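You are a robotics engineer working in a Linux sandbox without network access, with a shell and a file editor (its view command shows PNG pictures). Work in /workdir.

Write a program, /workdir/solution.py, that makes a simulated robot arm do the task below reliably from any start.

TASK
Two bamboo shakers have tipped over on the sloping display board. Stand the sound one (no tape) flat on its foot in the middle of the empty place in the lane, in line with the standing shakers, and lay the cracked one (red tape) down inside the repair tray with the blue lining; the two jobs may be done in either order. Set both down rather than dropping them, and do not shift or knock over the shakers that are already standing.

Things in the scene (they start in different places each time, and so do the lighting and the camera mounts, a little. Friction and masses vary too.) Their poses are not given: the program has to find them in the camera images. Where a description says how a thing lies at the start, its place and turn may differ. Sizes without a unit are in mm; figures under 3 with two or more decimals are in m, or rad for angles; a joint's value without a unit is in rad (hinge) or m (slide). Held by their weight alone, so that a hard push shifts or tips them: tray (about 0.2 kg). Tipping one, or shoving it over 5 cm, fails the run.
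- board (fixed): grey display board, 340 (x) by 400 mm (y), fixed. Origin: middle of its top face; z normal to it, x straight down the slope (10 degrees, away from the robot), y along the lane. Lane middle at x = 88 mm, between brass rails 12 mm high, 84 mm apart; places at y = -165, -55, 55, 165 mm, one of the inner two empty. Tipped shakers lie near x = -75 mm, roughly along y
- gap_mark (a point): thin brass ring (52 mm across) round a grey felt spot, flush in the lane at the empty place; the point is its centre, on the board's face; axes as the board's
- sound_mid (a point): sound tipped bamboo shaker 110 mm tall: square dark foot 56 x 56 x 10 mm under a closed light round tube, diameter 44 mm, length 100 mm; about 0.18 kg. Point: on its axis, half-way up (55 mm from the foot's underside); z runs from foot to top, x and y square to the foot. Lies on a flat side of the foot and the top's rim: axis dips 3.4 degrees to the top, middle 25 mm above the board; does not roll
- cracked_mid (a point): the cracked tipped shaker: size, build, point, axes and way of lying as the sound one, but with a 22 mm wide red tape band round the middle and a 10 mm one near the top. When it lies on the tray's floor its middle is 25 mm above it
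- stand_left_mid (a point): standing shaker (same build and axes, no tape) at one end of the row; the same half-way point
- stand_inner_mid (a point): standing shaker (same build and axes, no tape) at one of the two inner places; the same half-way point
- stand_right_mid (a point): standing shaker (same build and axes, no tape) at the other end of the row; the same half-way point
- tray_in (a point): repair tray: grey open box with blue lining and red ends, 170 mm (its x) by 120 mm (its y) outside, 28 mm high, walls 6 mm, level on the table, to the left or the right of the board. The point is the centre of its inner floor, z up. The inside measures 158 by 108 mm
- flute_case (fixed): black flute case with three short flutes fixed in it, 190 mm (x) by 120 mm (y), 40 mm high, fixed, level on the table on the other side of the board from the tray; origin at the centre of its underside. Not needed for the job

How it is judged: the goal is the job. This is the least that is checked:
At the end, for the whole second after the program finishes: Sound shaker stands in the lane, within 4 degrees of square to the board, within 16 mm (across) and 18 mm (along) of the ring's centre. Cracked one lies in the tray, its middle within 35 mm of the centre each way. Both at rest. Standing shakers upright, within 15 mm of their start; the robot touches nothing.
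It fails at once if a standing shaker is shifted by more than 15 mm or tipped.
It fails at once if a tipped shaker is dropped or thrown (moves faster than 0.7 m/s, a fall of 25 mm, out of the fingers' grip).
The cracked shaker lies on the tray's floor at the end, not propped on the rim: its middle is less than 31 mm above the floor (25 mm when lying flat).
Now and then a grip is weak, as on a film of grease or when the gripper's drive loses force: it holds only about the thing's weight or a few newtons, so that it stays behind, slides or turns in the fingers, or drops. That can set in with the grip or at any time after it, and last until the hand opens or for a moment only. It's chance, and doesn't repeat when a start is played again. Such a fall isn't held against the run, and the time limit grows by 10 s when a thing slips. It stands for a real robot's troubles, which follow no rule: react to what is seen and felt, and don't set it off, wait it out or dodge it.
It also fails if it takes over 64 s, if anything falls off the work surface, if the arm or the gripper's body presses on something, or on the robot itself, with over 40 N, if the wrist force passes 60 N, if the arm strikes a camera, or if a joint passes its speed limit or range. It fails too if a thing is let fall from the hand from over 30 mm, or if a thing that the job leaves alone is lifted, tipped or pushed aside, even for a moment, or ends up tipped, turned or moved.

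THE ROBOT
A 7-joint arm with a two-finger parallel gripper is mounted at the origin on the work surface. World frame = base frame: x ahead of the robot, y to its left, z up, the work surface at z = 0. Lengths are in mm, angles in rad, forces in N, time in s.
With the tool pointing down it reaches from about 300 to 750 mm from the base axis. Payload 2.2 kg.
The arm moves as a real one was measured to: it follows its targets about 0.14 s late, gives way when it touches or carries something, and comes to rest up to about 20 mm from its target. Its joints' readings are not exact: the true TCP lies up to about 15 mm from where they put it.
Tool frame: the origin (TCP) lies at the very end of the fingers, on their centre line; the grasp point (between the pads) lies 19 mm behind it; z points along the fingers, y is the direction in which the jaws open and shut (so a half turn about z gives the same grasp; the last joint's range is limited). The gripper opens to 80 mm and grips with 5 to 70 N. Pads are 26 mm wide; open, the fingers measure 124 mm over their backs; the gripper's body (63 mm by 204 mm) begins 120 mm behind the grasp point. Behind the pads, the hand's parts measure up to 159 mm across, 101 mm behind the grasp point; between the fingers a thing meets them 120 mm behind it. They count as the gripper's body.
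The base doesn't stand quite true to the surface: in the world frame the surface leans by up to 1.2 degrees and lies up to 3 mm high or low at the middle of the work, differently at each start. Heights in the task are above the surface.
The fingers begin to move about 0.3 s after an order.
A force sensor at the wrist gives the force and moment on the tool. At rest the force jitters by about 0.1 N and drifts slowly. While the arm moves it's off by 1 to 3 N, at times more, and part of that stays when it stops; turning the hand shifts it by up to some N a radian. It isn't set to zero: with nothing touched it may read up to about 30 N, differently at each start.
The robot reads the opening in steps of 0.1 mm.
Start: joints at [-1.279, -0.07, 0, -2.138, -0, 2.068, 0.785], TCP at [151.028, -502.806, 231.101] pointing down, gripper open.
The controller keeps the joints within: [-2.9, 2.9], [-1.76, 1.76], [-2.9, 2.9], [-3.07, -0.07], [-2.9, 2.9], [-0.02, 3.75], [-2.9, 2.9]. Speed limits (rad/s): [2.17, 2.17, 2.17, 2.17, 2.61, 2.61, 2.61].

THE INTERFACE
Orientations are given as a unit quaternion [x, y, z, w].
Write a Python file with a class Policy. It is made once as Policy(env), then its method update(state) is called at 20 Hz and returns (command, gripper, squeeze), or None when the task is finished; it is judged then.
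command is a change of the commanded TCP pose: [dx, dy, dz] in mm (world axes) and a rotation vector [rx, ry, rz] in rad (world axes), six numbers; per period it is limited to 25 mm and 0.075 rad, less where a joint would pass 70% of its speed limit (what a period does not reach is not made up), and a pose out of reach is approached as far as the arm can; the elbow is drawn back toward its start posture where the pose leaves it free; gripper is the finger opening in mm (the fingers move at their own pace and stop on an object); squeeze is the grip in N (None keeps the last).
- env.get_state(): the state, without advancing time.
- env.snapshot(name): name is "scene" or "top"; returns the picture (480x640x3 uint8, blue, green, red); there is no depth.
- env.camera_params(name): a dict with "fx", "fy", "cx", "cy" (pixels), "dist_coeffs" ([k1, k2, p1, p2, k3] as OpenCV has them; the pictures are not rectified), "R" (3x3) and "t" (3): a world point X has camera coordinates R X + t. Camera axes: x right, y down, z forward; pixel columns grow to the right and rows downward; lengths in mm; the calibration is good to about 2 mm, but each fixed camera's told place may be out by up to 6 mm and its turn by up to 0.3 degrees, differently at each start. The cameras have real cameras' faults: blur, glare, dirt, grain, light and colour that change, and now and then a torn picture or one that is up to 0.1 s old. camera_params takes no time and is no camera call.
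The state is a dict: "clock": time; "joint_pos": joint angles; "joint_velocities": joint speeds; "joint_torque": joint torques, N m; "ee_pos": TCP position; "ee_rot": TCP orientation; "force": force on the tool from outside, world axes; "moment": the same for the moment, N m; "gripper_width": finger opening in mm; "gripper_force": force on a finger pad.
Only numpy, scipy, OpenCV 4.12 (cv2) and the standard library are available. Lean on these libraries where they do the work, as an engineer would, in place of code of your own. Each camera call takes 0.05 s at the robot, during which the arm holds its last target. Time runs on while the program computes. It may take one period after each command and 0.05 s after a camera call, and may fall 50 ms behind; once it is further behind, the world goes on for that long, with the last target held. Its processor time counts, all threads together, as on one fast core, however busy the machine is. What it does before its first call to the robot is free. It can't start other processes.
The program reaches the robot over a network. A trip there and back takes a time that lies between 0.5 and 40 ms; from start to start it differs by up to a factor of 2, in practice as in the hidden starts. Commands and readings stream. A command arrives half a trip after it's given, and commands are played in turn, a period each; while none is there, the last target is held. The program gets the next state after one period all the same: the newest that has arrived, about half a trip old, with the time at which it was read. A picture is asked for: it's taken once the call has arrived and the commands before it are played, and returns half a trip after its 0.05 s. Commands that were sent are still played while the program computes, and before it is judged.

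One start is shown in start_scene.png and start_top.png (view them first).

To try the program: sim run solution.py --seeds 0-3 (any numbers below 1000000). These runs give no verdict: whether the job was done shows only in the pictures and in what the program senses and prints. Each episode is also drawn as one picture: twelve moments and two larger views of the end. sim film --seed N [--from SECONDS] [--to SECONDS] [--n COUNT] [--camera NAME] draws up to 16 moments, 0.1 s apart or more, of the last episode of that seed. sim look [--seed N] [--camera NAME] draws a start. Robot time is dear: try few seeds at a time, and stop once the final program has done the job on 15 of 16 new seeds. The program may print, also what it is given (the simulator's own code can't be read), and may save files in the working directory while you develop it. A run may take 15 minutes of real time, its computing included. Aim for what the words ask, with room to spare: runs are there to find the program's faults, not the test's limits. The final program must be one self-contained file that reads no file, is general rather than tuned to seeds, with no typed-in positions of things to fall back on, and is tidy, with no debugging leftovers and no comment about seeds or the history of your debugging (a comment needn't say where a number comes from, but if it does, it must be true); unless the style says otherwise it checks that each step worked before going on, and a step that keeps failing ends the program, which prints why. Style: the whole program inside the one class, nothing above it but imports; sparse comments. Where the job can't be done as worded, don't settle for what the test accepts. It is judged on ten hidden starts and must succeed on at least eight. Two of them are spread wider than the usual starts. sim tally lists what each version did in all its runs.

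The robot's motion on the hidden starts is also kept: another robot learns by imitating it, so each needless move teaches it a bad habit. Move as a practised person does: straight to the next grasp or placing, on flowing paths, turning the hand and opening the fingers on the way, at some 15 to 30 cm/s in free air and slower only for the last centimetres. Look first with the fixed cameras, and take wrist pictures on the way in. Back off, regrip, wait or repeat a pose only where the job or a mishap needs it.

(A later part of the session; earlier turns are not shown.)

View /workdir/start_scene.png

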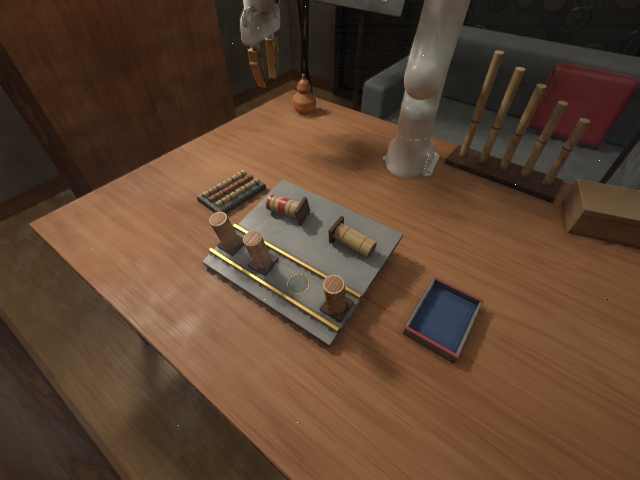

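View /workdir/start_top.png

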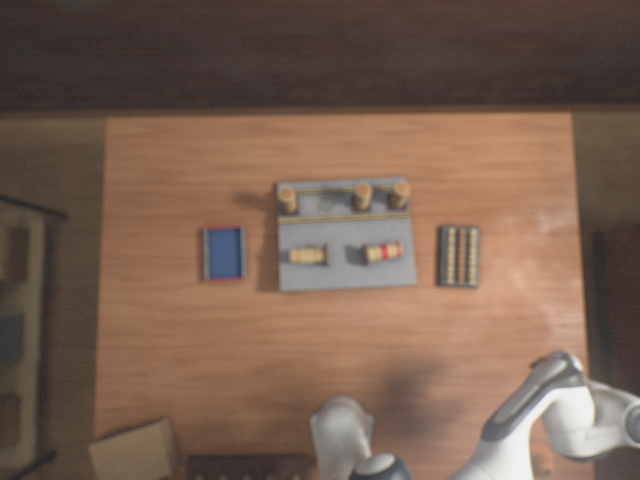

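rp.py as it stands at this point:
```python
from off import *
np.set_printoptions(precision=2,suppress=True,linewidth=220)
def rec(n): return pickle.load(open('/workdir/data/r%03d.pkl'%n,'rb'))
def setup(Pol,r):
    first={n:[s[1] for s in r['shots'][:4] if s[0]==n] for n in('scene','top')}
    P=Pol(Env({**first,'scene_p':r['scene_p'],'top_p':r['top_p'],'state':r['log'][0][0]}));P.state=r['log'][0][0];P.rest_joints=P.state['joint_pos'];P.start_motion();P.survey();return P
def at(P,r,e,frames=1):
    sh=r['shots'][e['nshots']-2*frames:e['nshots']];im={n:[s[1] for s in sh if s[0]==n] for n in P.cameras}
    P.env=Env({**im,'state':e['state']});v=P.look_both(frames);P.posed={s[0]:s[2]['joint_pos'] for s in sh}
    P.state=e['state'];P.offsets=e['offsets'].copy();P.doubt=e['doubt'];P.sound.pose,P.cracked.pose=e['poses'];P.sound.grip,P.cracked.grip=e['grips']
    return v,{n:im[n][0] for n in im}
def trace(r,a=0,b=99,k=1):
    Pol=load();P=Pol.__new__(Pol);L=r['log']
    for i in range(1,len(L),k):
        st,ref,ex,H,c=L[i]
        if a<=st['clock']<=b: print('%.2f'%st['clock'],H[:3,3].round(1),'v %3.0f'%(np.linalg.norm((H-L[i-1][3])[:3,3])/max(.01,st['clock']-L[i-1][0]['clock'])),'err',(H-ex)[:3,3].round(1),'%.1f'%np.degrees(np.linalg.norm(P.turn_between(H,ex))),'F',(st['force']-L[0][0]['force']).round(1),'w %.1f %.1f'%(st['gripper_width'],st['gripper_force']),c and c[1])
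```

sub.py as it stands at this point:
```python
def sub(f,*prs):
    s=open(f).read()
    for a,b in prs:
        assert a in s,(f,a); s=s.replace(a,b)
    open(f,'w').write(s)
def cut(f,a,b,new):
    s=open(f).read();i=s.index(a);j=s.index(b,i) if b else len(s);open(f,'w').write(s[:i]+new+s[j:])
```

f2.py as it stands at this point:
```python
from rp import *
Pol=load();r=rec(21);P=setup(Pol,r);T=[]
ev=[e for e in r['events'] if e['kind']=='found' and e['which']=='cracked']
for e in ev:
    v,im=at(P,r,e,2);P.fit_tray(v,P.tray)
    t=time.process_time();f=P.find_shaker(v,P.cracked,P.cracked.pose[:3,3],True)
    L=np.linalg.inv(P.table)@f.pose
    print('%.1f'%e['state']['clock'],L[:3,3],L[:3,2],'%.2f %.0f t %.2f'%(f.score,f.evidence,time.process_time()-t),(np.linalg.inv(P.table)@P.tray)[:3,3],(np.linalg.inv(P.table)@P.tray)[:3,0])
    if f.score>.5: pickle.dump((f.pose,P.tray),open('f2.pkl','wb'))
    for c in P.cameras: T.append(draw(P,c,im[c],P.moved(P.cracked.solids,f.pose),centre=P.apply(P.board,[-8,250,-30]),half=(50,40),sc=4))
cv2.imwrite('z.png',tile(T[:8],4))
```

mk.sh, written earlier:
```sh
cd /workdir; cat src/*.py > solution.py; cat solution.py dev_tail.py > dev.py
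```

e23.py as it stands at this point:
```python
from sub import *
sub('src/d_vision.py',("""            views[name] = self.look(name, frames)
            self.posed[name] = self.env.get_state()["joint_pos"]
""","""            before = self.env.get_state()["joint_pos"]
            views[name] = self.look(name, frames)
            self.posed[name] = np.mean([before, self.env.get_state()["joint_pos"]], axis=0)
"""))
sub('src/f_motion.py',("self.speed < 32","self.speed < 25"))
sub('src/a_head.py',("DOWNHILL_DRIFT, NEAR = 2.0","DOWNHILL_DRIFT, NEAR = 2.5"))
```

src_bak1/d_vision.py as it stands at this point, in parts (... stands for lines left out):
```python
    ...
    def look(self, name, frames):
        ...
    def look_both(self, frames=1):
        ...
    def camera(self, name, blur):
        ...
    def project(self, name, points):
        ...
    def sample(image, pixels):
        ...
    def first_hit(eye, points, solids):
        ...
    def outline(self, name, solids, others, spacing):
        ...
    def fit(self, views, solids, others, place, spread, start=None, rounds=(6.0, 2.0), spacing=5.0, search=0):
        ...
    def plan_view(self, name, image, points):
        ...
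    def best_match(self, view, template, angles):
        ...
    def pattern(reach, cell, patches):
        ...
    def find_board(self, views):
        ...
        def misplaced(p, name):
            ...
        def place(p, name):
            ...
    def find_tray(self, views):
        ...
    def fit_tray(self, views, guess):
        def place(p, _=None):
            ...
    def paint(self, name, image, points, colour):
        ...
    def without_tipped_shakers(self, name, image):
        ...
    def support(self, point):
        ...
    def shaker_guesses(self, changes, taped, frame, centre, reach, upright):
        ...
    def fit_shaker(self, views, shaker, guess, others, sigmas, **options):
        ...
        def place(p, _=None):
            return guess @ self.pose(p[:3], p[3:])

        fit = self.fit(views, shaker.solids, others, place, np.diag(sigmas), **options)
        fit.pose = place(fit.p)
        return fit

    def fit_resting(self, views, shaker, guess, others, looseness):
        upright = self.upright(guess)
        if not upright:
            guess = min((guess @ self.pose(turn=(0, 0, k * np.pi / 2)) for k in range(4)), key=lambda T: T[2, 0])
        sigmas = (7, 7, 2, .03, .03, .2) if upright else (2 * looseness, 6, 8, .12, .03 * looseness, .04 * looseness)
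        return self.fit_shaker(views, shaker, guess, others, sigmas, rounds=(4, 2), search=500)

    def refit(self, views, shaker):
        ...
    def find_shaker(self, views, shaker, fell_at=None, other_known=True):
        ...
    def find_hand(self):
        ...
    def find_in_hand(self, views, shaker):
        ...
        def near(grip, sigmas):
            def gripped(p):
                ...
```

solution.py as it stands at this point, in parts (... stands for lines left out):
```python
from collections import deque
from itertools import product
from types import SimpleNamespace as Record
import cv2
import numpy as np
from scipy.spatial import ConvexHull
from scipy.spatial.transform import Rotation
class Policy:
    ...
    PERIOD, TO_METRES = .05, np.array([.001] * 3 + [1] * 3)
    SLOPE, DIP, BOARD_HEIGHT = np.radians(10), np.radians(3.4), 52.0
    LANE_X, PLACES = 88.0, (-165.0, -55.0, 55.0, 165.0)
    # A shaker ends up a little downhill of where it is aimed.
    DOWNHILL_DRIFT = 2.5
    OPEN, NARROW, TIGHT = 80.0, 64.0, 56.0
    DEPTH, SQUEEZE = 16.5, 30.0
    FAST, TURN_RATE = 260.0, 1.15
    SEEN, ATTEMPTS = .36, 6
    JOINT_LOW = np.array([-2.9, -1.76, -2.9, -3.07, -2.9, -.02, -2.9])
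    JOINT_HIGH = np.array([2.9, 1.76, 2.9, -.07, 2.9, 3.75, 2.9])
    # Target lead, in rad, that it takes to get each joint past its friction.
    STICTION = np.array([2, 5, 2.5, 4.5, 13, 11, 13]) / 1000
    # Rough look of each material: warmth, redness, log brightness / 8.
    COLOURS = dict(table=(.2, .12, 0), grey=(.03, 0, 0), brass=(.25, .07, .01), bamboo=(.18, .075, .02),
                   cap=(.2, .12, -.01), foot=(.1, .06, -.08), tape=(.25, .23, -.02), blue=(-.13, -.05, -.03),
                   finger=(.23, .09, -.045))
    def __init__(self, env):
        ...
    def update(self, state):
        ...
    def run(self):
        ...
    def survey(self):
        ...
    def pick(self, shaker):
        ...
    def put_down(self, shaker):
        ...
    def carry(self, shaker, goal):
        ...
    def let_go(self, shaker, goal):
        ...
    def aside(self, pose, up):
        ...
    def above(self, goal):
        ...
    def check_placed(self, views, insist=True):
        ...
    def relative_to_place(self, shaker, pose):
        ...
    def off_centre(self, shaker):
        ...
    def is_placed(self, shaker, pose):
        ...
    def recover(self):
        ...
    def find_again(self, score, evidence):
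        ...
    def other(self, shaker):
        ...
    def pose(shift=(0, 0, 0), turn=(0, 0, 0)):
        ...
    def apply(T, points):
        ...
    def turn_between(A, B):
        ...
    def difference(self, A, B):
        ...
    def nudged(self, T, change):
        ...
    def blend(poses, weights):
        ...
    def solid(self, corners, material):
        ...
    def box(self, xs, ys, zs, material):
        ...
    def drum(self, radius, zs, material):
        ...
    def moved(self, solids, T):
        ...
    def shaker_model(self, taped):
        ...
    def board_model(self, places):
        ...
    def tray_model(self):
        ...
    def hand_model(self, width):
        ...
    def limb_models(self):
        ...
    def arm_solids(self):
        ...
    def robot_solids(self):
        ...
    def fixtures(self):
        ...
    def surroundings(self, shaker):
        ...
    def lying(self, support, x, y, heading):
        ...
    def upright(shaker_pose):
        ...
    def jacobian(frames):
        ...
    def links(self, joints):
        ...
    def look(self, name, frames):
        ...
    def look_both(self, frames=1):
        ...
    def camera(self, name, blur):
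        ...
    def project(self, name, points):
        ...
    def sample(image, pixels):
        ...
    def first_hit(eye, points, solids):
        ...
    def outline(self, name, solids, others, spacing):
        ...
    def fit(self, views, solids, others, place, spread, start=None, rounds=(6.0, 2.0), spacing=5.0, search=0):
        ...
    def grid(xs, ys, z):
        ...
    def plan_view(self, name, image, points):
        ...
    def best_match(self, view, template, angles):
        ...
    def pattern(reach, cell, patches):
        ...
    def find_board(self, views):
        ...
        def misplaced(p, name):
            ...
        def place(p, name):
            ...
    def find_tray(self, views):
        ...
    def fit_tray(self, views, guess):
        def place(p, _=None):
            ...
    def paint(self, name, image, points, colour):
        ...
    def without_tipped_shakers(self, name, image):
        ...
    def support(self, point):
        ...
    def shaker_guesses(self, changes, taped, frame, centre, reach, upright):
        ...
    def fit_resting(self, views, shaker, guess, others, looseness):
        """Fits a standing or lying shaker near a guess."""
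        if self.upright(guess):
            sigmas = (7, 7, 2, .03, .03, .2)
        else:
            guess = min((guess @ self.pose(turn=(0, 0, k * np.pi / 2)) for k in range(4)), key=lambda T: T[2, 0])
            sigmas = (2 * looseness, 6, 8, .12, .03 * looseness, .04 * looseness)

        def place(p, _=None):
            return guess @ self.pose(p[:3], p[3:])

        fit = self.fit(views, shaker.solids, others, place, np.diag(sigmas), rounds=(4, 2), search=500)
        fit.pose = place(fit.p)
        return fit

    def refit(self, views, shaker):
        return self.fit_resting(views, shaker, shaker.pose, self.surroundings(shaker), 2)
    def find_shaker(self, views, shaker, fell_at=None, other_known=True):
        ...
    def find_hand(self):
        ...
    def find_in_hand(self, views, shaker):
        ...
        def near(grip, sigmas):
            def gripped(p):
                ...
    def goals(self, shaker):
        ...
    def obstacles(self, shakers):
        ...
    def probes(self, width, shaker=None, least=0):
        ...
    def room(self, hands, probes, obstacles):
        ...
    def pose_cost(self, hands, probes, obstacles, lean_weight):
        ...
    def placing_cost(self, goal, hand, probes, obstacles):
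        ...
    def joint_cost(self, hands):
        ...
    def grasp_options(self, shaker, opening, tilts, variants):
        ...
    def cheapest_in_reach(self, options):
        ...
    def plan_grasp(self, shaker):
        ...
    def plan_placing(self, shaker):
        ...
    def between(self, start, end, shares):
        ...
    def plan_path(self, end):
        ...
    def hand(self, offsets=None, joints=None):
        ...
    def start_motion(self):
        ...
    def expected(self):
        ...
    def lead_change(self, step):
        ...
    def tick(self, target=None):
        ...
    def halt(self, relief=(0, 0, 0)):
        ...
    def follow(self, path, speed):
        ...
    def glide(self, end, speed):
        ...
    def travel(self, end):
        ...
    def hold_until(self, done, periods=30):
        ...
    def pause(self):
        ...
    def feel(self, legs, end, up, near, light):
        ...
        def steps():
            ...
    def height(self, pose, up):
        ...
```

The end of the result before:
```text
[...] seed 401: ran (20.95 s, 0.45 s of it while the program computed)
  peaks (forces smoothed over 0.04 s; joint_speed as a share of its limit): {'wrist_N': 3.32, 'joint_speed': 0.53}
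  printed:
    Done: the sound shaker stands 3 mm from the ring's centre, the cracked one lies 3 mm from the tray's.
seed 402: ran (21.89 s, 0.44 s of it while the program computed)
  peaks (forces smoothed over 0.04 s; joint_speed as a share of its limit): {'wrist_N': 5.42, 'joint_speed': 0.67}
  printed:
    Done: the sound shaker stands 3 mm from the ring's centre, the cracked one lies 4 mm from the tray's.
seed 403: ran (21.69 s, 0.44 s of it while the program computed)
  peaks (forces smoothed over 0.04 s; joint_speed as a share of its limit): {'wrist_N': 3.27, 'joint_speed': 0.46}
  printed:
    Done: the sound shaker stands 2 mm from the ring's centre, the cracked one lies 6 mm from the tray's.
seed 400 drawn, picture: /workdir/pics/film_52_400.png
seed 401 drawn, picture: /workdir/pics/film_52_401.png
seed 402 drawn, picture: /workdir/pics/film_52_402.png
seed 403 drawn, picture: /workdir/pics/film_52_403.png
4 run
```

```bash
cd /workdir && cat > ends.py <<'EOF'
import sys,glob,cv2,numpy as np,os
T=[]
for s in sys.argv[1:]:
    f=max(glob.glob('pics/film_*_%s.png'%s),key=os.path.getmtime);im=cv2.imread(f)[675:]
    t=np.hstack([im[110:370,130:500],im[110:370,740:1110]]);t=cv2.resize(t,None,fx=1.3,fy=1.3,interpolation=cv2.INTER_CUBIC);cv2.putText(t,s,(5,20),0,.7,(0,255,255),2);T.append(t)
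cv2.imwrite('z.png',np.vstack([np.hstack(T[i:i+2]) for i in range(0,len(T),2)]))
EOF
sim run solution.py --seeds 404-407 | grep -v -e drawn -e printed; python3 ends.py 400 401 402 403 404 405 406 407
```

View /workdir/z.png

```text
seed 404: ran (21.07 s, 0.43 s of it while the program computed)
  peaks (forces smoothed over 0.04 s; joint_speed as a share of its limit): {'wrist_N': 3.44, 'joint_speed': 0.49}
    Done: the sound shaker stands 2 mm from the ring's centre, the cracked one lies 4 mm from the tray's.
seed 405: ran (22.57 s, 0.82 s of it while the program computed)
  peaks (forces smoothed over 0.04 s; joint_speed as a share of its limit): {'wrist_N': 3.22, 'joint_speed': 0.44}
    Done: the sound shaker stands 3 mm from the ring's centre, the cracked one lies 2 mm from the tray's.
seed 406: ran (21.58 s, 0.44 s of it while the program computed)
  peaks (forces smoothed over 0.04 s; joint_speed as a share of its limit): {'wrist_N': 3.28, 'joint_speed': 0.45}
    Done: the sound shaker stands 2 mm from the ring's centre, the cracked one lies 4 mm from the tray's.
seed 407: ran (21.54 s, 0.45 s of it while the program computed)
  peaks (forces smoothed over 0.04 s; joint_speed as a share of its limit): {'wrist_N': 2.84, 'joint_speed': 0.61}
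    Done: the sound shaker stands 4 mm from the ring's centre, the cracked one lies 2 mm from the tray's.
4 run
```

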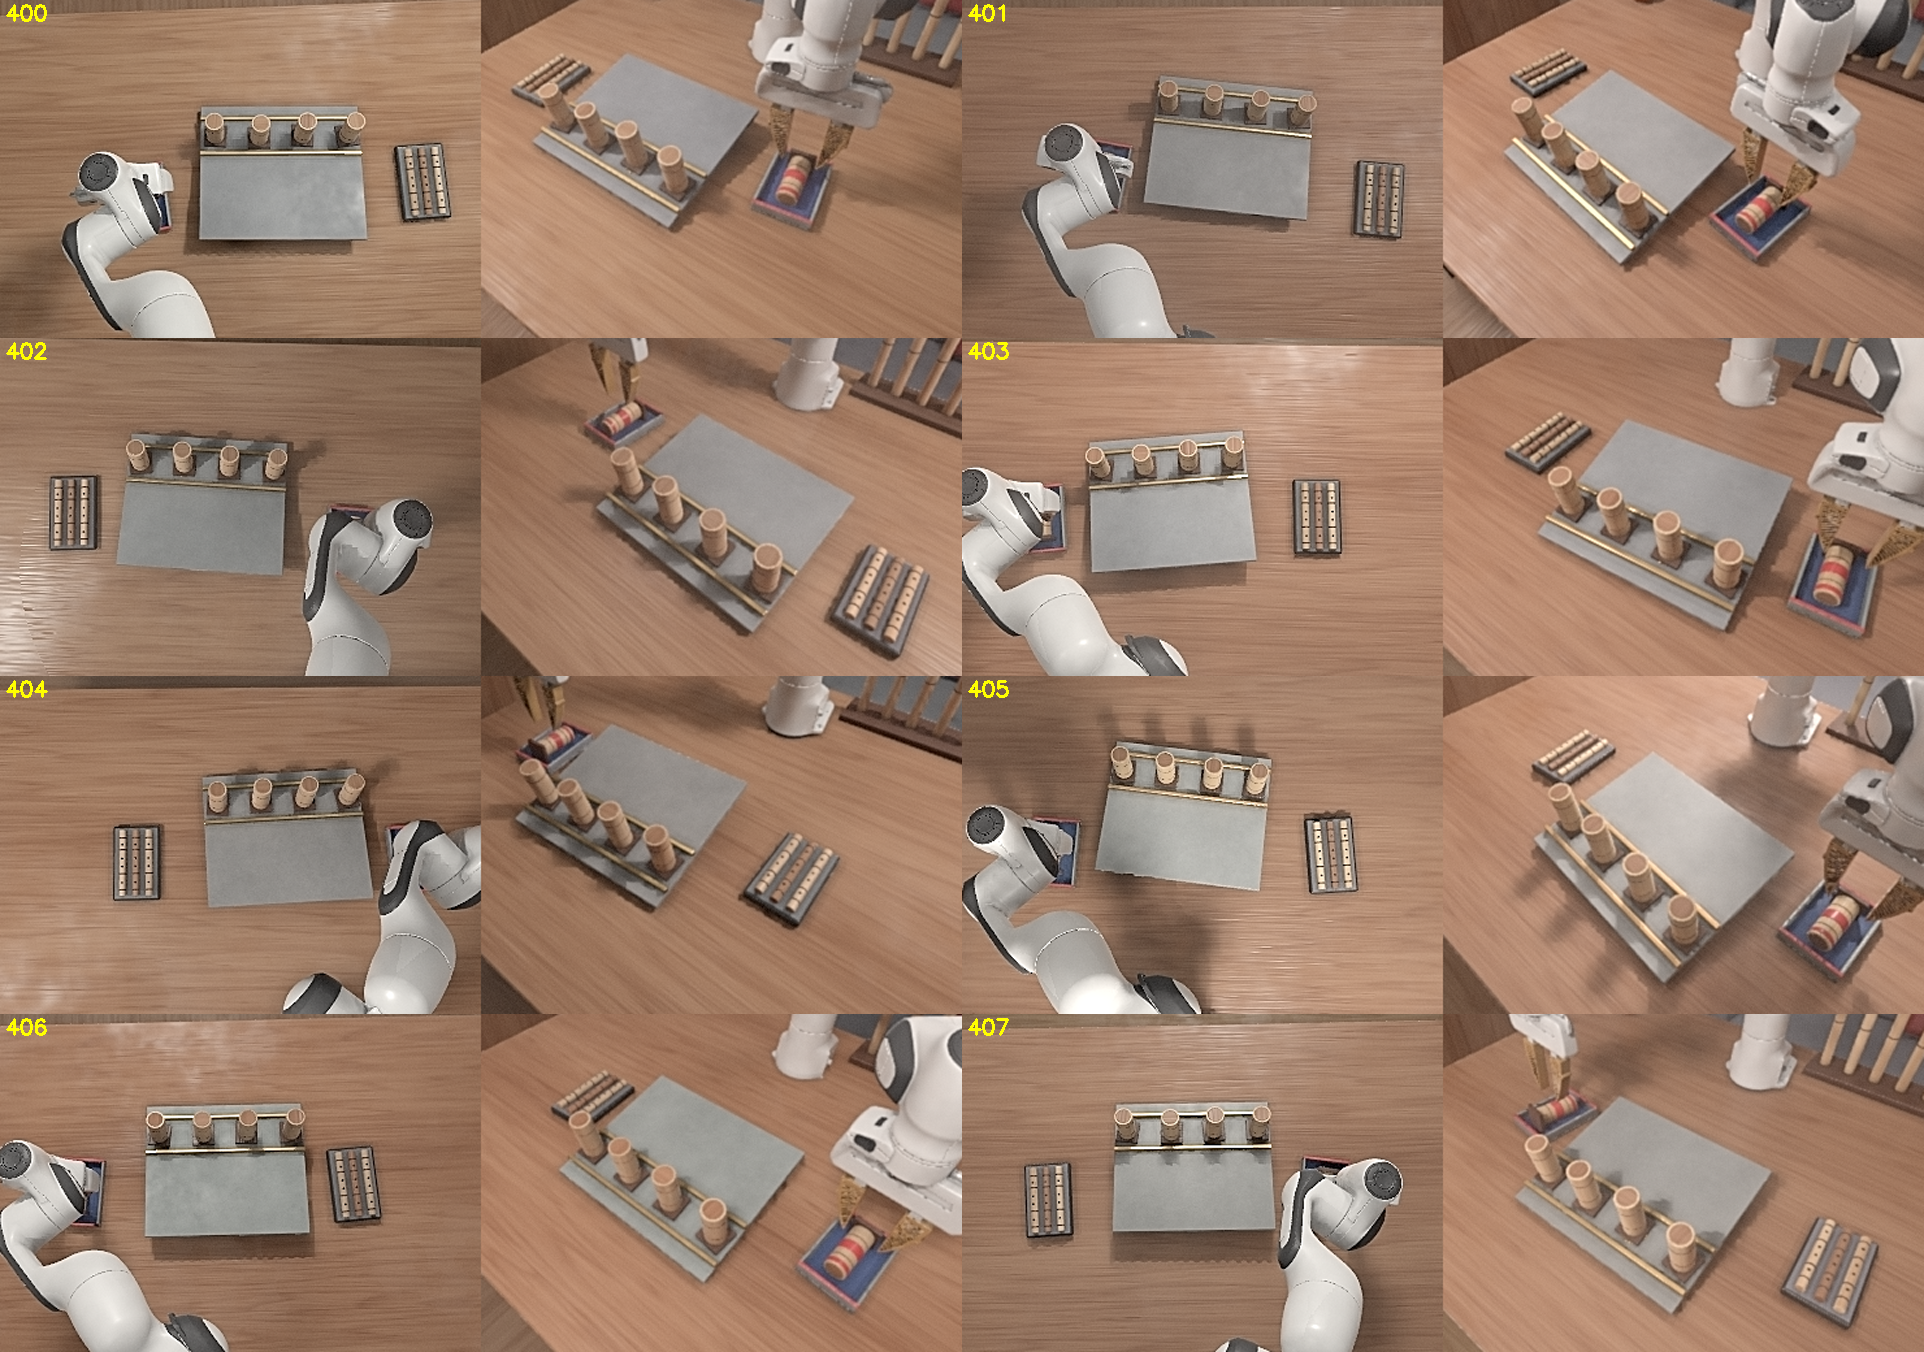

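```bash
cd /workdir && sim run solution.py --seeds 408-411 | grep -v -e drawn -e printed; sim run solution.py --seeds 412-415 | grep -v -e drawn -e printed; python3 ends.py 408 409 410 411 412 413 414 415
```

View /workdir/z.png

```text
seed 408: ran (27.24 s, 0.89 s of it while the program computed)
  peaks (forces smoothed over 0.04 s; joint_speed as a share of its limit): {'wrist_N': 3.72, 'joint_speed': 0.59}
    Mishap at 6.8 s: the sound shaker slipped out of the fingers.
    Done: the sound shaker stands 2 mm from the ring's centre, the cracked one lies 4 mm from the tray's.
seed 409: ran (21.83 s, 0.47 s of it while the program computed)
  peaks (forces smoothed over 0.04 s; joint_speed as a share of its limit): {'wrist_N': 2.9, 'joint_speed': 0.5}
    Done: the sound shaker stands 1 mm from the ring's centre, the cracked one lies 5 mm from the tray's.
seed 410: ran (22.05 s, 0.45 s of it while the program computed)
  peaks (forces smoothed over 0.04 s; joint_speed as a share of its limit): {'wrist_N': 3.49, 'joint_speed': 0.53}
    Done: the sound shaker stands 4 mm from the ring's centre, the cracked one lies 2 mm from the tray's.
seed 411: ran (21.97 s, 0.82 s of it while the program computed)
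  peaks (forces smoothed over 0.04 s; joint_speed as a share of its limit): {'wrist_N': 3.23, 'joint_speed': 0.49}
    Done: the sound shaker stands 1 mm from the ring's centre, the cracked one lies 5 mm from the tray's.
4 run
seed 412: ran (22.1 s, 0.44 s of it while the program computed)
  peaks (forces smoothed over 0.04 s; joint_speed as a share of its limit): {'wrist_N': 4.54, 'joint_speed': 0.42}
    Done: the sound shaker stands 5 mm from the ring's centre, the cracked one lies 2 mm from the tray's.
seed 413: ran (21.28 s, 0.46 s of it while the program computed)
  peaks (forces smoothed over 0.04 s; joint_speed as a share of its limit): {'wrist_N': 3.04, 'joint_speed': 0.54}
    Done: the sound shaker stands 4 mm from the ring's centre, the cracked one lies 4 mm from the tray's.
seed 414: ran (21.02 s, 0.45 s of it while the program computed)
  peaks (forces smoothed over 0.04 s; joint_speed as a share of its limit): {'wrist_N': 2.85, 'joint_speed': 0.56}
    Done: the sound shaker stands 1 mm from the ring's centre, the cracked one lies 3 mm from the tray's.
seed 415: ran (21.51 s, 0.47 s of it while the program computed)
  peaks (forces smoothed over 0.04 s; joint_speed as a share of its limit): {'wrist_N': 3.8, 'joint_speed': 0.56}
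    Done: the sound shaker stands 3 mm from the ring's centre, the cracked one lies 4 mm from the tray's.
4 run
```

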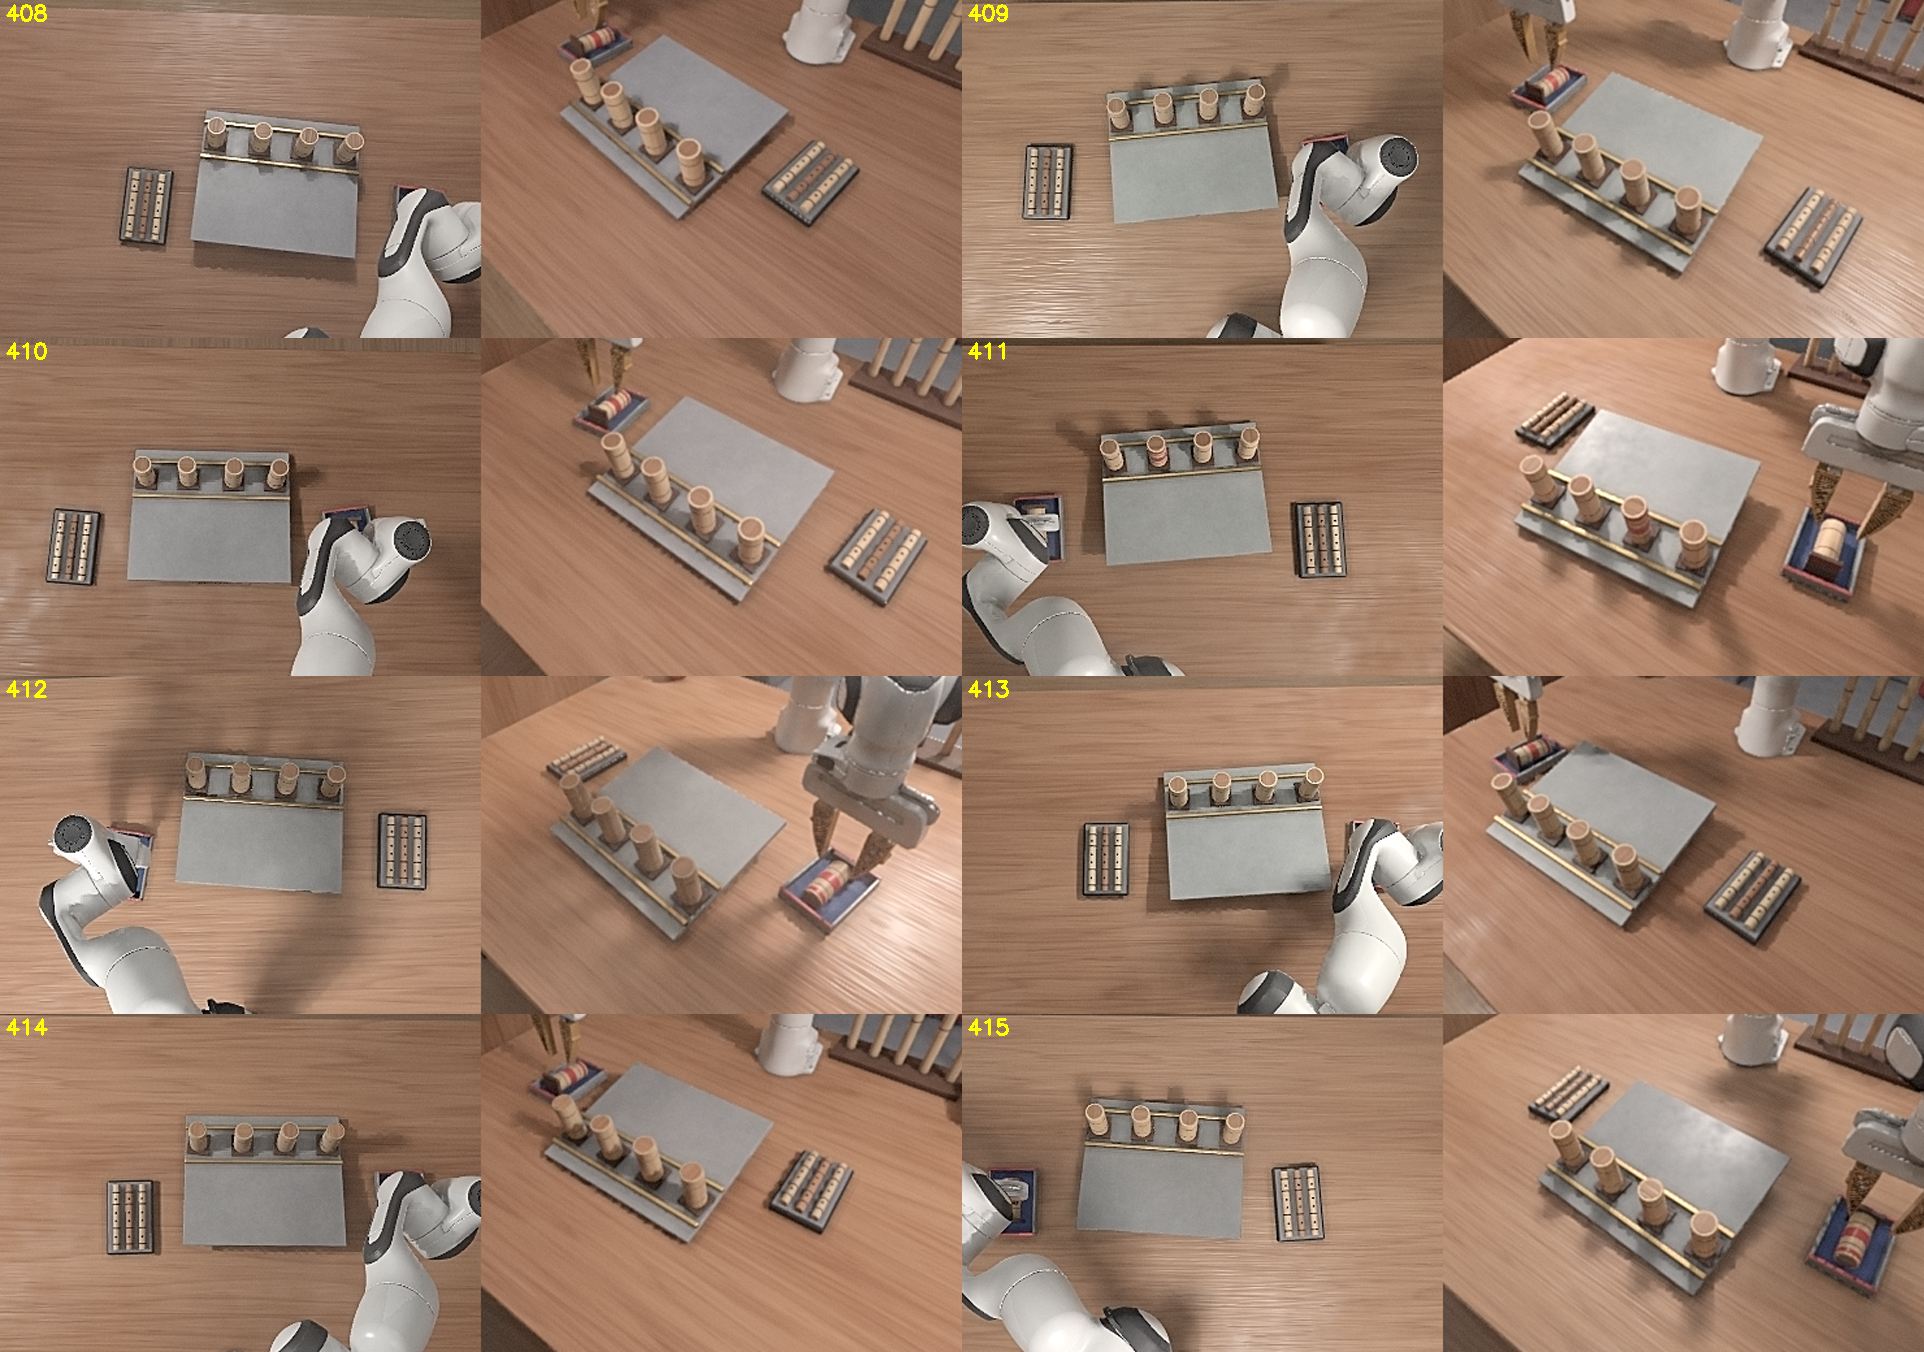

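```bash
cd /workdir && cat off.py reg.py; ls *.py data | tr '\n' ' '; grep -l "data/g" *.py
```

View /workdir/pics/film_54_411.png

```text
import pickle,cv2,numpy as np,glob,time,sys,os
cv2.setNumThreads(1)
def load():
    src=''.join(open(f).read() for f in sorted(glob.glob('/workdir/src/*.py')))
    ns={};exec(compile(src,'sol','exec'),ns);return ns['Policy']
class Env:
    def __init__(s,d): s.d=d;s.k={'scene':0,'top':0}
    def snapshot(s,n): s.k[n]+=1; return s.d[n][(s.k[n]-1)%len(s.d[n])]
    def camera_params(s,n): return s.d[n+'_p']
    def get_state(s): return s.d['state']
def draw(P,name,img,solids,others=[],centre=None,half=(130,100),sc=4,sp=5):
    c=P.project(name,np.array(centre)).astype(int); x0=int(np.clip(c[0]-half[0],0,640-2*half[0]));y0=int(np.clip(c[1]-half[1],0,480-2*half[1]))
    im=cv2.resize(img[y0:y0+2*half[1],x0:x0+2*half[0]],None,fx=sc,fy=sc,interpolation=cv2.INTER_CUBIC)
    if solids:
      pts,_,_=P.outline(name,solids,others,sp)
      for u in P.project(name,pts):
        cv2.circle(im,tuple(np.round(((u-[x0,y0]+.5)*sc-.5)*8).astype(int)),9,(0,255,0),-1,cv2.LINE_AA,3)
    return im
def tile(T,n):
    T=list(T)
    while len(T)%n:T.append(T[0]*0)
    return np.vstack([np.hstack(T[i:i+n]) for i in range(0,len(T),n)])
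from rp import *
Pol=load()
def spy(P):
    f0=P.fit;S=[]
    def ff(*a,**k):
        f=f0(*a,**k);S.append(f);return f
    P.fit=ff;return S
if len(sys.argv)==1:
  for i,f in enumerate(sorted(glob.glob('data/g*.pkl'))):
    d=pickle.load(open(f,'rb'));P=Pol(Env(d));P.state=d['state'];S=spy(P);ok=P.survey();v=P.look_both(2)
    st=Record=type(P.sound)(solids=P.sound.solids)
    f=P.fit_resting(v,st,P.board@P.pose((88,-55,55)),P.moved(P.board_model([-165,165]),P.board),1)
    print(i,ok,np.array([f.score for f in S[:12]]),*[(np.linalg.inv(P.board)@s.pose)[:3,3].round(1) for s in (P.cracked,P.sound,f)],'%.1f %.1f'%(P.board[2,3],(np.linalg.inv(P.table)@P.tray)[2,3]))
for n in map(int,sys.argv[1:]):
    r=rec(n);P=setup(Pol,r);S=spy(P)
    for e in r['events']:
        del S[:]
        if e['kind']=='inhand':
            v,im=at(P,r,e);g=P.sound.grip;P.find_in_hand(v,getattr(P,e['held']));print(n,'inhand',P.difference(g,P.sound.grip),np.array([f.score for f in S]))
        if e['kind']=='hand':
            v,im=at(P,r,e);P.offsets=e['before'].copy();P.doubt=np.diag([.007]*7+[3.]*3);P.pause=lambda:[];P.look_both=lambda:v;list(P.find_hand());del P.look_both;print(n,'hand %.2f'%S[0].score,(P.hand()-P.hand(e['offsets']))[:3,3])
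col.py cs.py dev.py dev_tail.py dh.py e20.py e21.py e22.py e23.py e24.py e25.py e26.py ends.py ev.py f1.py f2.py f3.py f4.py g1.py g2.py g3.py grab.py hm.py id.py id2.py id3.py inj_tail.py mont.py off.py old_tmp.py probe.py probe_tail.py reg.py rp.py solution.py sub.py t1.py t2.py t3.py t4.py t5.py t6.py t7.py t8.py t9.py te.py v1.py z.py  data: g000.pkl g001.pkl g002.pkl g003.pkl g004.pkl g005.pkl g006.pkl g007.pkl g008.pkl g009.pkl g010.pkl g011.pkl g012.pkl g013.pkl g014.pkl g015.pkl g016.pkl g017.pkl g018.pkl p000.pkl p001.pkl p002.pkl r000.pkl r001.pkl r002.pkl r003.pkl r004.pkl r005.pkl r006.pkl r007.pkl r008.pkl r009.pkl r010.pkl r011.pkl r012.pkl r013.pkl r014.pkl r015.pkl r016.pkl r017.pkl r018.pkl r019.pkl r020.pkl r021.pkl r022.pkl r023.pkl r024.pkl r025.pkl grab.py
mont.py
reg.py
t1.py
t2.py
t3.py
t8.py
t9.py
```

```text
The path /workdir/pics/film_54_411.png does not exist. Please provide a valid path.
```

```bash
cd /workdir && cat grab.py; sim run grab.py --seeds 411 | grep -v drawn; ls data | grep g0 | tail -1
cat > h1.py <<'EOF'
from rp import *
Pol=load()
d=pickle.load(open(sorted(glob.glob('data/g*.pkl'))[-1],'rb'));P=Pol(Env(d));P.state=d['state']
f0=P.fit_resting
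def ff(v,s,g,o,l):
    f=f0(v,s,g,o,l);L=np.linalg.inv(P.board)@f.pose;print(s.name,L[:3,3],L[:3,2],'%.2f %.0f'%(f.score,f.evidence));return f
P.fit_resting=ff
print(P.survey())
cv2.imwrite('z.png',tile([draw(P,c,d[c][0],[],centre=P.board[:3,3],half=(120,90),sc=4) for c in P.cameras],2))
EOF
OMP_NUM_THREADS=1 python3 h1.py
```

View /workdir/z.png

```text
import numpy as np, pickle, time, os, cv2
class Policy:
    def __init__(s, env):
        s.env=env
        d={'state':env.get_state()}
        for c in ('scene','top'):
            d[c]=[env.snapshot(c) for i in range(3)]
            d[c+'_p']=env.camera_params(c)
        d['state2']=env.get_state()
        n=len([f for f in os.listdir('/workdir/data') if f.startswith('g')])
        pickle.dump(d,open('/workdir/data/g%03d.pkl'%n,'wb'))
        print(n,d['state'],d['state2']['clock'],d['scene_p'],d['top_p'])
    def update(s,st): return None
seed 411: ran (1.82 s)
  peaks (forces smoothed over 0.04 s; joint_speed as a share of its limit): {'wrist_N': 0.04, 'joint_speed': 0.0}
  printed:
    19 {'clock': 0.0, 'joint_pos': array([-1.27900813e+00, -6.90078763e-02,  1.54143521e-05, -2.13801998e+00,
            1.98602857e-05,  2.06783146e+00,  7.85031657e-01]), 'joint_velocities': array([ 0.00166213, -0.00056574, -0.00012895,  0.00038803, -0.00075478,
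           -0.0006232 ,  0.00110001]), 'joint_torque': array([ -0.30075233, -28.20595209,  -0.39356703,  22.65866273,
             0.53848441,   2.40545298,  -0.06868383]), 'ee_pos': array([ 151.00430752, -502.69855049,  230.50601281]), 'ee_rot': array([ 8.02384002e-01, -5.96807812e-01, -4.68787400e-04, -3.58866653e-04]), 'force': array([ 1.27498953, 30.71838158, -4.78280552]), 'moment': array([ 0.70488064, -0.14825885, -0.74385318]), 'gripper_force': 0.0, 'gripper_width': 80.496} 0.5083 {'fx': 336.7111111111111, 'fy': 336.7111111111111, 'cx': 319.5, 'cy': 239.5, 'dist_coeffs': array([ 0.003 , -0.0001,  0.    ,  0.    ,  0.    ]), 'R': array([[-0.54882443,  0.83544455, -0.0287081 ],
           [ 0.62771552,  0.3891959 , -0.67416599],
           [-0.55205522, -0.38801929, -0.73802172]]), 't': array([ 260.63143047, -304.68986234, 1183.23841206])} {'fx': 463.7066666666666, 'fy': 463.8733333333333, 'cx': 321.42, 'cy': 239.59333333333333, 'dist_coeffs': array([ 8.700e-03, -5.664e-02, -3.500e-04,  8.000e-05,  3.764e-02]), 'R': array([[-5.44188078e-03, -9.99985092e-01,  4.48399309e-04],
           [-9.89302802e-01,  5.31837974e-03, -1.45779560e-01],
           [ 1.45775002e-01, -1.23691768e-03, -9.89316996e-01]]), 't': array([  31.2064187 ,  551.89166824, 1355.01394574])}
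1 run
g019.pkl
cracked [-74.42 100.55  26.14] [ 0.18  0.98 -0.05] 0.50 218
cracked [-73.45 107.05  25.73] [-0.23 -0.97 -0.05] 0.43 236
cracked [-75.83 -80.83  25.18] [-0.28 -0.96 -0.04] 0.50 235
cracked [-77.6  -84.87  25.23] [ 0.31  0.95 -0.04] 0.38 236
sound [-75.68 -78.46  24.63] [-0.27 -0.96 -0.04] 0.56 149
sound [-77.55 -83.23  24.48] [ 0.32  0.95 -0.05] 0.41 158
sound [ -96.93 -152.13   25.14] [ 0.26  0.96 -0.05] 0.33 162
sound [ -96.76 -146.03   25.7 ] [-0.33 -0.94 -0.04] 0.17 131
True
```

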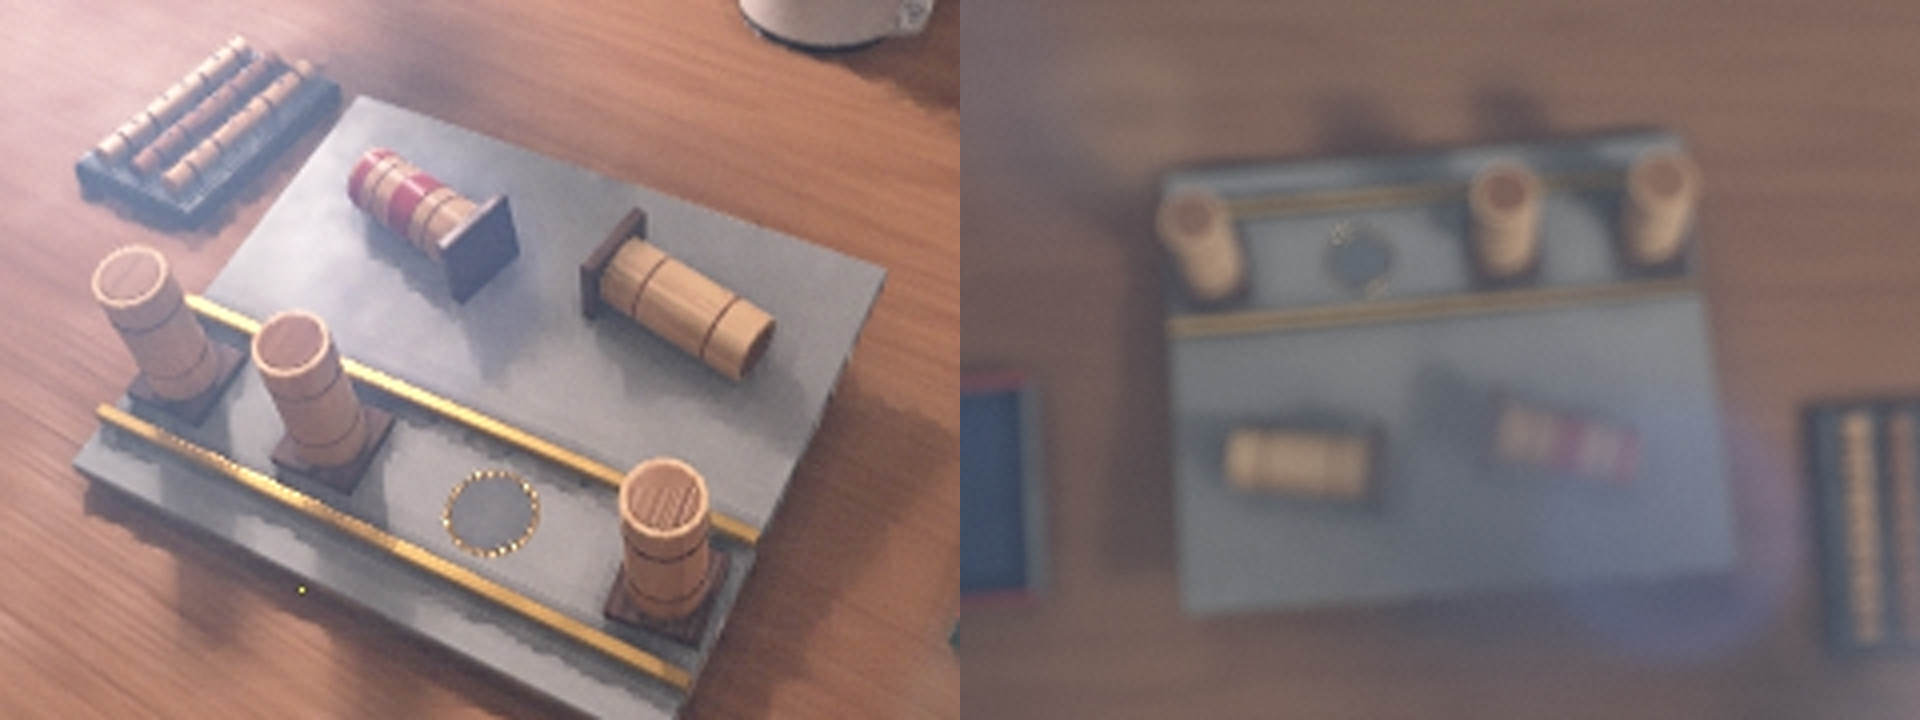

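```bash
cd /workdir && cat > e27.py <<'EOF'
from sub import *
sub('src/d_vision.py',("""    def fit_resting(""",'''    def tape(self, views, pose, others):
        """How much redder a shaker is round its middle than on either side; None where it is hidden."""
        steps = []
        for name, image in views.items():
            eye = np.linalg.inv(self.cameras[name].T)[:3, 3]
            x, y, _ = self.apply(np.linalg.inv(pose), eye)
            angles = np.arctan2(y, x) + np.linspace(-.8, .8, 9)
            points = self.apply(pose, [[(22 * np.cos(a), 22 * np.sin(a), z) for a in angles] for z in (-26, 0, 26)])
            warmth, redness, _ = self.plan_view(name, image, points).transpose(2, 0, 1)
            red = redness - .4 * warmth
            visible = (self.first_hit(eye, points.reshape(-1, 3), others) < 0).reshape(3, -1).all(0)
            steps += list((red[1] - (red[0] + red[2]) / 2)[visible])
        return np.mean(steps) if len(steps) > 4 else None

    def fit_resting('''))
EOF
python3 e27.py; cat > h2.py <<'EOF'
from rp import *
Pol=load();F=lambda x:'  -   ' if x is None else '%6.3f'%x
for i,f in enumerate(sorted(glob.glob('data/g*.pkl'))):
    d=pickle.load(open(f,'rb'));P=Pol(Env(d));P.state=d['state'];P.survey();v=P.look_both(2)
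    print('g',i,*[F(P.tape(w,s.pose,P.surroundings(s))) for s in (P.sound,P.cracked) for w in (v,{'scene':v['scene']},{'top':v['top']})])
for n in range(2,26):
    r=rec(n);P=setup(Pol,r);v=P.look_both(2);out=[F(P.tape(v,s.pose,P.surroundings(s))) for s in (P.sound,P.cracked)]+['|']
    for e in r['events']:
        if e['kind']=='refit' and n not in(14,21):
            try: v,_=at(P,r,e)
            except: continue
            s=getattr(P,e['which']);out.append(s.name[0]+F(P.tape(v,e['pose'],P.surroundings(s))))
    print('r',n,*out)
EOF
OMP_NUM_THREADS=1 python3 h2.py
```

```text
g 0   -      -      -      -      -      -   
g 1   -      -      -      -      -      -   
g 2   -      -      -      -      -      -   
g 3   -      -      -      -      -      -   
g 4   -      -      -      -      -      -   
g 5   -      -      -      -      -      -   
g 6   -      -      -      -      -      -   
g 7   -      -      -      -      -      -   
g 8   -      -      -      -      -      -   
g 9   -      -      -      -      -      -   
g 10   -      -      -      -      -      -   
g 11   -      -      -      -      -      -   
g 12   -      -      -      -      -      -   
g 13   -      -      -      -      -      -   
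g 14   -      -      -      -      -      -   
g 15   -      -      -      -      -      -   
g 16   -      -      -      -      -      -   
g 17   -      -      -      -      -      -   
g 18   -      -      -      -      -      -   
g 19   -      -      -      -      -      -   
r 2   -      -    | s  -    s  -    c  -   
r 3   -      -    | s  -    s  -    c  -   
r 4   -      -    | s  -    s  -    c  -   
r 5   -      -    | s  -    s  -    c  -   
r 6   -      -    | s  -    s  -    c  -   
r 7   -      -    | s  -    s  -    c  -   
r 8   -      -    | s  -    s  -    c  -   
r 9   -      -    | s  -    s  -    c  -   
r 10   -      -    | s  -    s  -    c  -   
r 11   -      -    | s  -    s  -    c  -   
r 12   -      -    | s  -    s  -    c  -   
r 13   -      -    | s  -    s  -    c  -   
r 14   -      -    |
r 15   -      -    | s  -    s  -    c  -   
r 16   -      -    | s  -    s  -    c  -   
r 17   -      -    | s  -    s  -    c  -   
r 18   -      -    | s  -    s  -    c  -   
r 19   -      -    | s  -    s  -    c  -   
r 20   -      -    | s  -    s  -    c  -   
r 21   -      -    |
r 22   -      -    | s  -    s  -    s  -    c  -   
r 23   -      -    | s  -    s  -    c  -   
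r 24   -      -    | s  -    s  -    c  -   
r 25   -      -    | s  -    s  -    s  -    c  -
```

```bash
cd /workdir && cat > e28.py <<'EOF'
from sub import *
sub('src/d_vision.py',("""        steps = []
        for name""","""        steps, scene = [], self.moved(self.sound.solids[:1], pose) + others
        for name"""),("points.reshape(-1, 3), others) < 0)","points.reshape(-1, 3), scene) == 0)"))
EOF
python3 e28.py; OMP_NUM_THREADS=1 python3 h2.py
```

```text
g 0 -0.003 -0.005 -0.001  0.181  0.192  0.169
g 1 -0.003 -0.003 -0.004  0.190  0.186  0.194
g 2 -0.002 -0.004  0.000  0.152  0.185  0.120
g 3 -0.003 -0.001 -0.004  0.204  0.187  0.222
g 4 -0.003 -0.004 -0.003  0.147  0.160  0.134
g 5 -0.001 -0.000 -0.002  0.203  0.246  0.161
g 6 -0.003 -0.006  0.000  0.168  0.178  0.158
g 7 -0.002 -0.004 -0.001  0.140  0.144  0.137
g 8 -0.002 -0.001 -0.003  0.172  0.190  0.154
g 9 -0.003 -0.002 -0.005  0.181  0.169  0.194
g 10 -0.003 -0.002 -0.005  0.164  0.170  0.158
g 11 -0.003 -0.005 -0.002  0.169  0.178  0.161
g 12 -0.002 -0.003 -0.001  0.151  0.132  0.171
g 13 -0.003 -0.004 -0.003  0.200  0.214  0.185
g 14 -0.003 -0.003 -0.003  0.168  0.189  0.146
g 15 -0.003 -0.003 -0.004  0.142  0.153  0.130
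g 16 -0.000  0.002 -0.002  0.126  0.120  0.131
g 17 -0.006 -0.005 -0.008  0.188  0.211  0.166
g 18 -0.005 -0.005 -0.006  0.197  0.237  0.156
g 19  0.054  0.070  0.039 -0.002 -0.002 -0.003
r 2 -0.003  0.168 | s-0.001 s-0.003 c 0.152
r 3 -0.003  0.142 | s-0.003 s-0.003 c 0.179
r 4 -0.004  0.154 | s-0.002 s-0.002 c 0.148
r 5 -0.003  0.128 | s-0.005 s-0.003 c 0.154
r 6 -0.003  0.173 | s-0.002 s-0.002 c 0.176
r 7 -0.004  0.208 | s-0.001 s-0.001 c 0.213
r 8 -0.004  0.160 | s-0.003 s-0.002 c 0.180
r 9 -0.003  0.178 | s-0.004 s-0.003 c 0.184
r 10 -0.001  0.170 | s-0.004 s-0.003 c 0.179
r 11 -0.004  0.186 | s-0.003 s-0.002 c 0.199
r 12 -0.003  0.170 | s-0.004 s-0.002 c 0.176
r 13 -0.005  0.169 | s-0.005 s-0.001 c 0.173
r 14 -0.004  0.100 |
r 15 -0.003  0.157 | s-0.000 s-0.003 c 0.203
r 16 -0.003  0.178 | s-0.003 s-0.001 c 0.176
r 17 -0.004  0.186 | s-0.001 s-0.004 c 0.199
r 18 -0.004  0.100 | s-0.001 s-0.003 c 0.117
r 19 -0.004  0.189 | s-0.002 s-0.002 c 0.161
r 20 -0.001  0.102 | s-0.001 s 0.002 c 0.172
r 21 -0.001  0.161 |
r 22 -0.002  0.181 | s-0.000 s-0.000 s-0.000 c 0.208
r 23 -0.000  0.185 | s-0.003 s-0.002 c 0.170
r 24 -0.004  0.158 | s-0.003 s-0.005 c 0.143
r 25 -0.005  0.180 | s-0.006 s-0.008 s-0.004 c 0.197
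```

```bash
cd /workdir && cat > e29.py <<'EOF'
from sub import *
sub('src/d_vision.py',("""        fit.pose = place(fit.p)
""","""        fit.pose = place(fit.p)
        tape = self.tape(views, fit.pose, others)
        if tape is not None and (abs(tape) > self.TAPED) != shaker.taped:
            fit.score = 0.0
"""),('"""Fits a standing or lying shaker near a guess."""','"""Fits a standing or lying shaker near a guess; scores zero if the tape shows it is the other one."""'))
sub('src/a_head.py',("SEEN, ATTEMPTS = .36, 6","SEEN, TAPED, ATTEMPTS = .36, .02, 6"))
EOF
python3 e29.py; sh mk.sh; export OMP_NUM_THREADS=1; python3 h1.py; python3 reg.py | cut -c1-135; python3 f2.py | cut -c1-70; python3 h2.py | grep '^r' | cut -c1-20 | tr '\n' ';'; awk 'length>120' solution.py
```

```text
cracked [-74.42 100.55  26.14] [ 0.18  0.98 -0.05] 0.00 218
cracked [-73.45 107.05  25.73] [-0.23 -0.97 -0.05] 0.00 236
cracked [-75.83 -80.83  25.18] [-0.28 -0.96 -0.04] 0.50 235
cracked [-77.6  -84.87  25.23] [ 0.31  0.95 -0.04] 0.38 236
sound [-74.65 100.12  25.85] [ 0.18  0.98 -0.05] 0.70 150
sound [-72.72 111.42  25.64] [-0.2  -0.98 -0.03] 0.61 146
sound [-67.86 149.8   24.93] [-0.11 -0.99 -0.04] 0.37 158
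sound [-67.7  148.49  24.32] [ 0.08  0.99 -0.06] 0.33 131
True
19.1 [-13.1  251.03  23.49] [ 0.93  0.36 -0.03] 0.52 171 t 0.57 [-55.5
22.0 [-17.03 250.61  19.61] [ 0.93  0.35 -0.05] 0.61 92 t 0.44 [-57.55
25.9 [-13.29 251.29  24.15] [ 0.94  0.35 -0.04] 0.53 168 t 0.50 [-57.3
27.4 [-13.56 251.25  24.03] [ 0.94  0.35 -0.05] 0.53 168 t 0.48 [-57.1
30.1 [-13.17 250.73  24.13] [ 0.93  0.36 -0.04] 0.53 168 t 0.50 [-56.7
31.2 [-13.31 250.89  23.97] [ 0.93  0.35 -0.04] 0.53 168 t 0.39 [-56.6
33.6 [-13.29 250.67  23.56] [ 0.93  0.37 -0.04] 0.55 167 t 0.50 [-56.3
42.1 [-14.7  250.56  21.76] [ 0.92  0.38 -0.05] 0.54 134 t 0.51 [-57.6
44.8 [-13.16 250.44  23.17] [ 0.93  0.37 -0.03] 0.57 159 t 0.37 [-56.9
r 2 -0.003  0.168 | ;r 3 -0.003  0.142 | ;r 4 -0.004  0.154 | ;r 5 -0.003  0.128 | ;r 6 -0.003  0.173 | ;r 7 -0.004  0.208 | ;r 8 -0.004  0.160 | ;r 9 -0.003  0.178 | ;r 10 -0.001  0.170 |;r 11 -0.004  0.186 |;r 12 -0.003  0.170 |;r 13 -0.005  0.169 |;r 14 -0.004  0.100 |;r 15 -0.003  0.157 |;r 16 -0.003  0.178 |;r 17 -0.004  0.186 |;r 18 -0.004  0.100 |;r 19 -0.004  0.189 |;r 20 -0.001  0.102 |;r 21 -0.001  0.161 |;r 22 -0.002  0.181 |;r 23 -0.000  0.185 |;r 24 -0.004  0.158 |;r 25 -0.005  0.180 |;
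Traceback (most recent call last):
  File "/workdir/reg.py", line 12, in <module>
    f=P.fit_resting(v,st,P.board@P.pose((88,-55,55)),P.moved(P.board_model([-165,165]),P.board),1)
  File "sol", line 637, in fit_resting
AttributeError: 'types.SimpleNamespace' object has no attribute 'taped'
```

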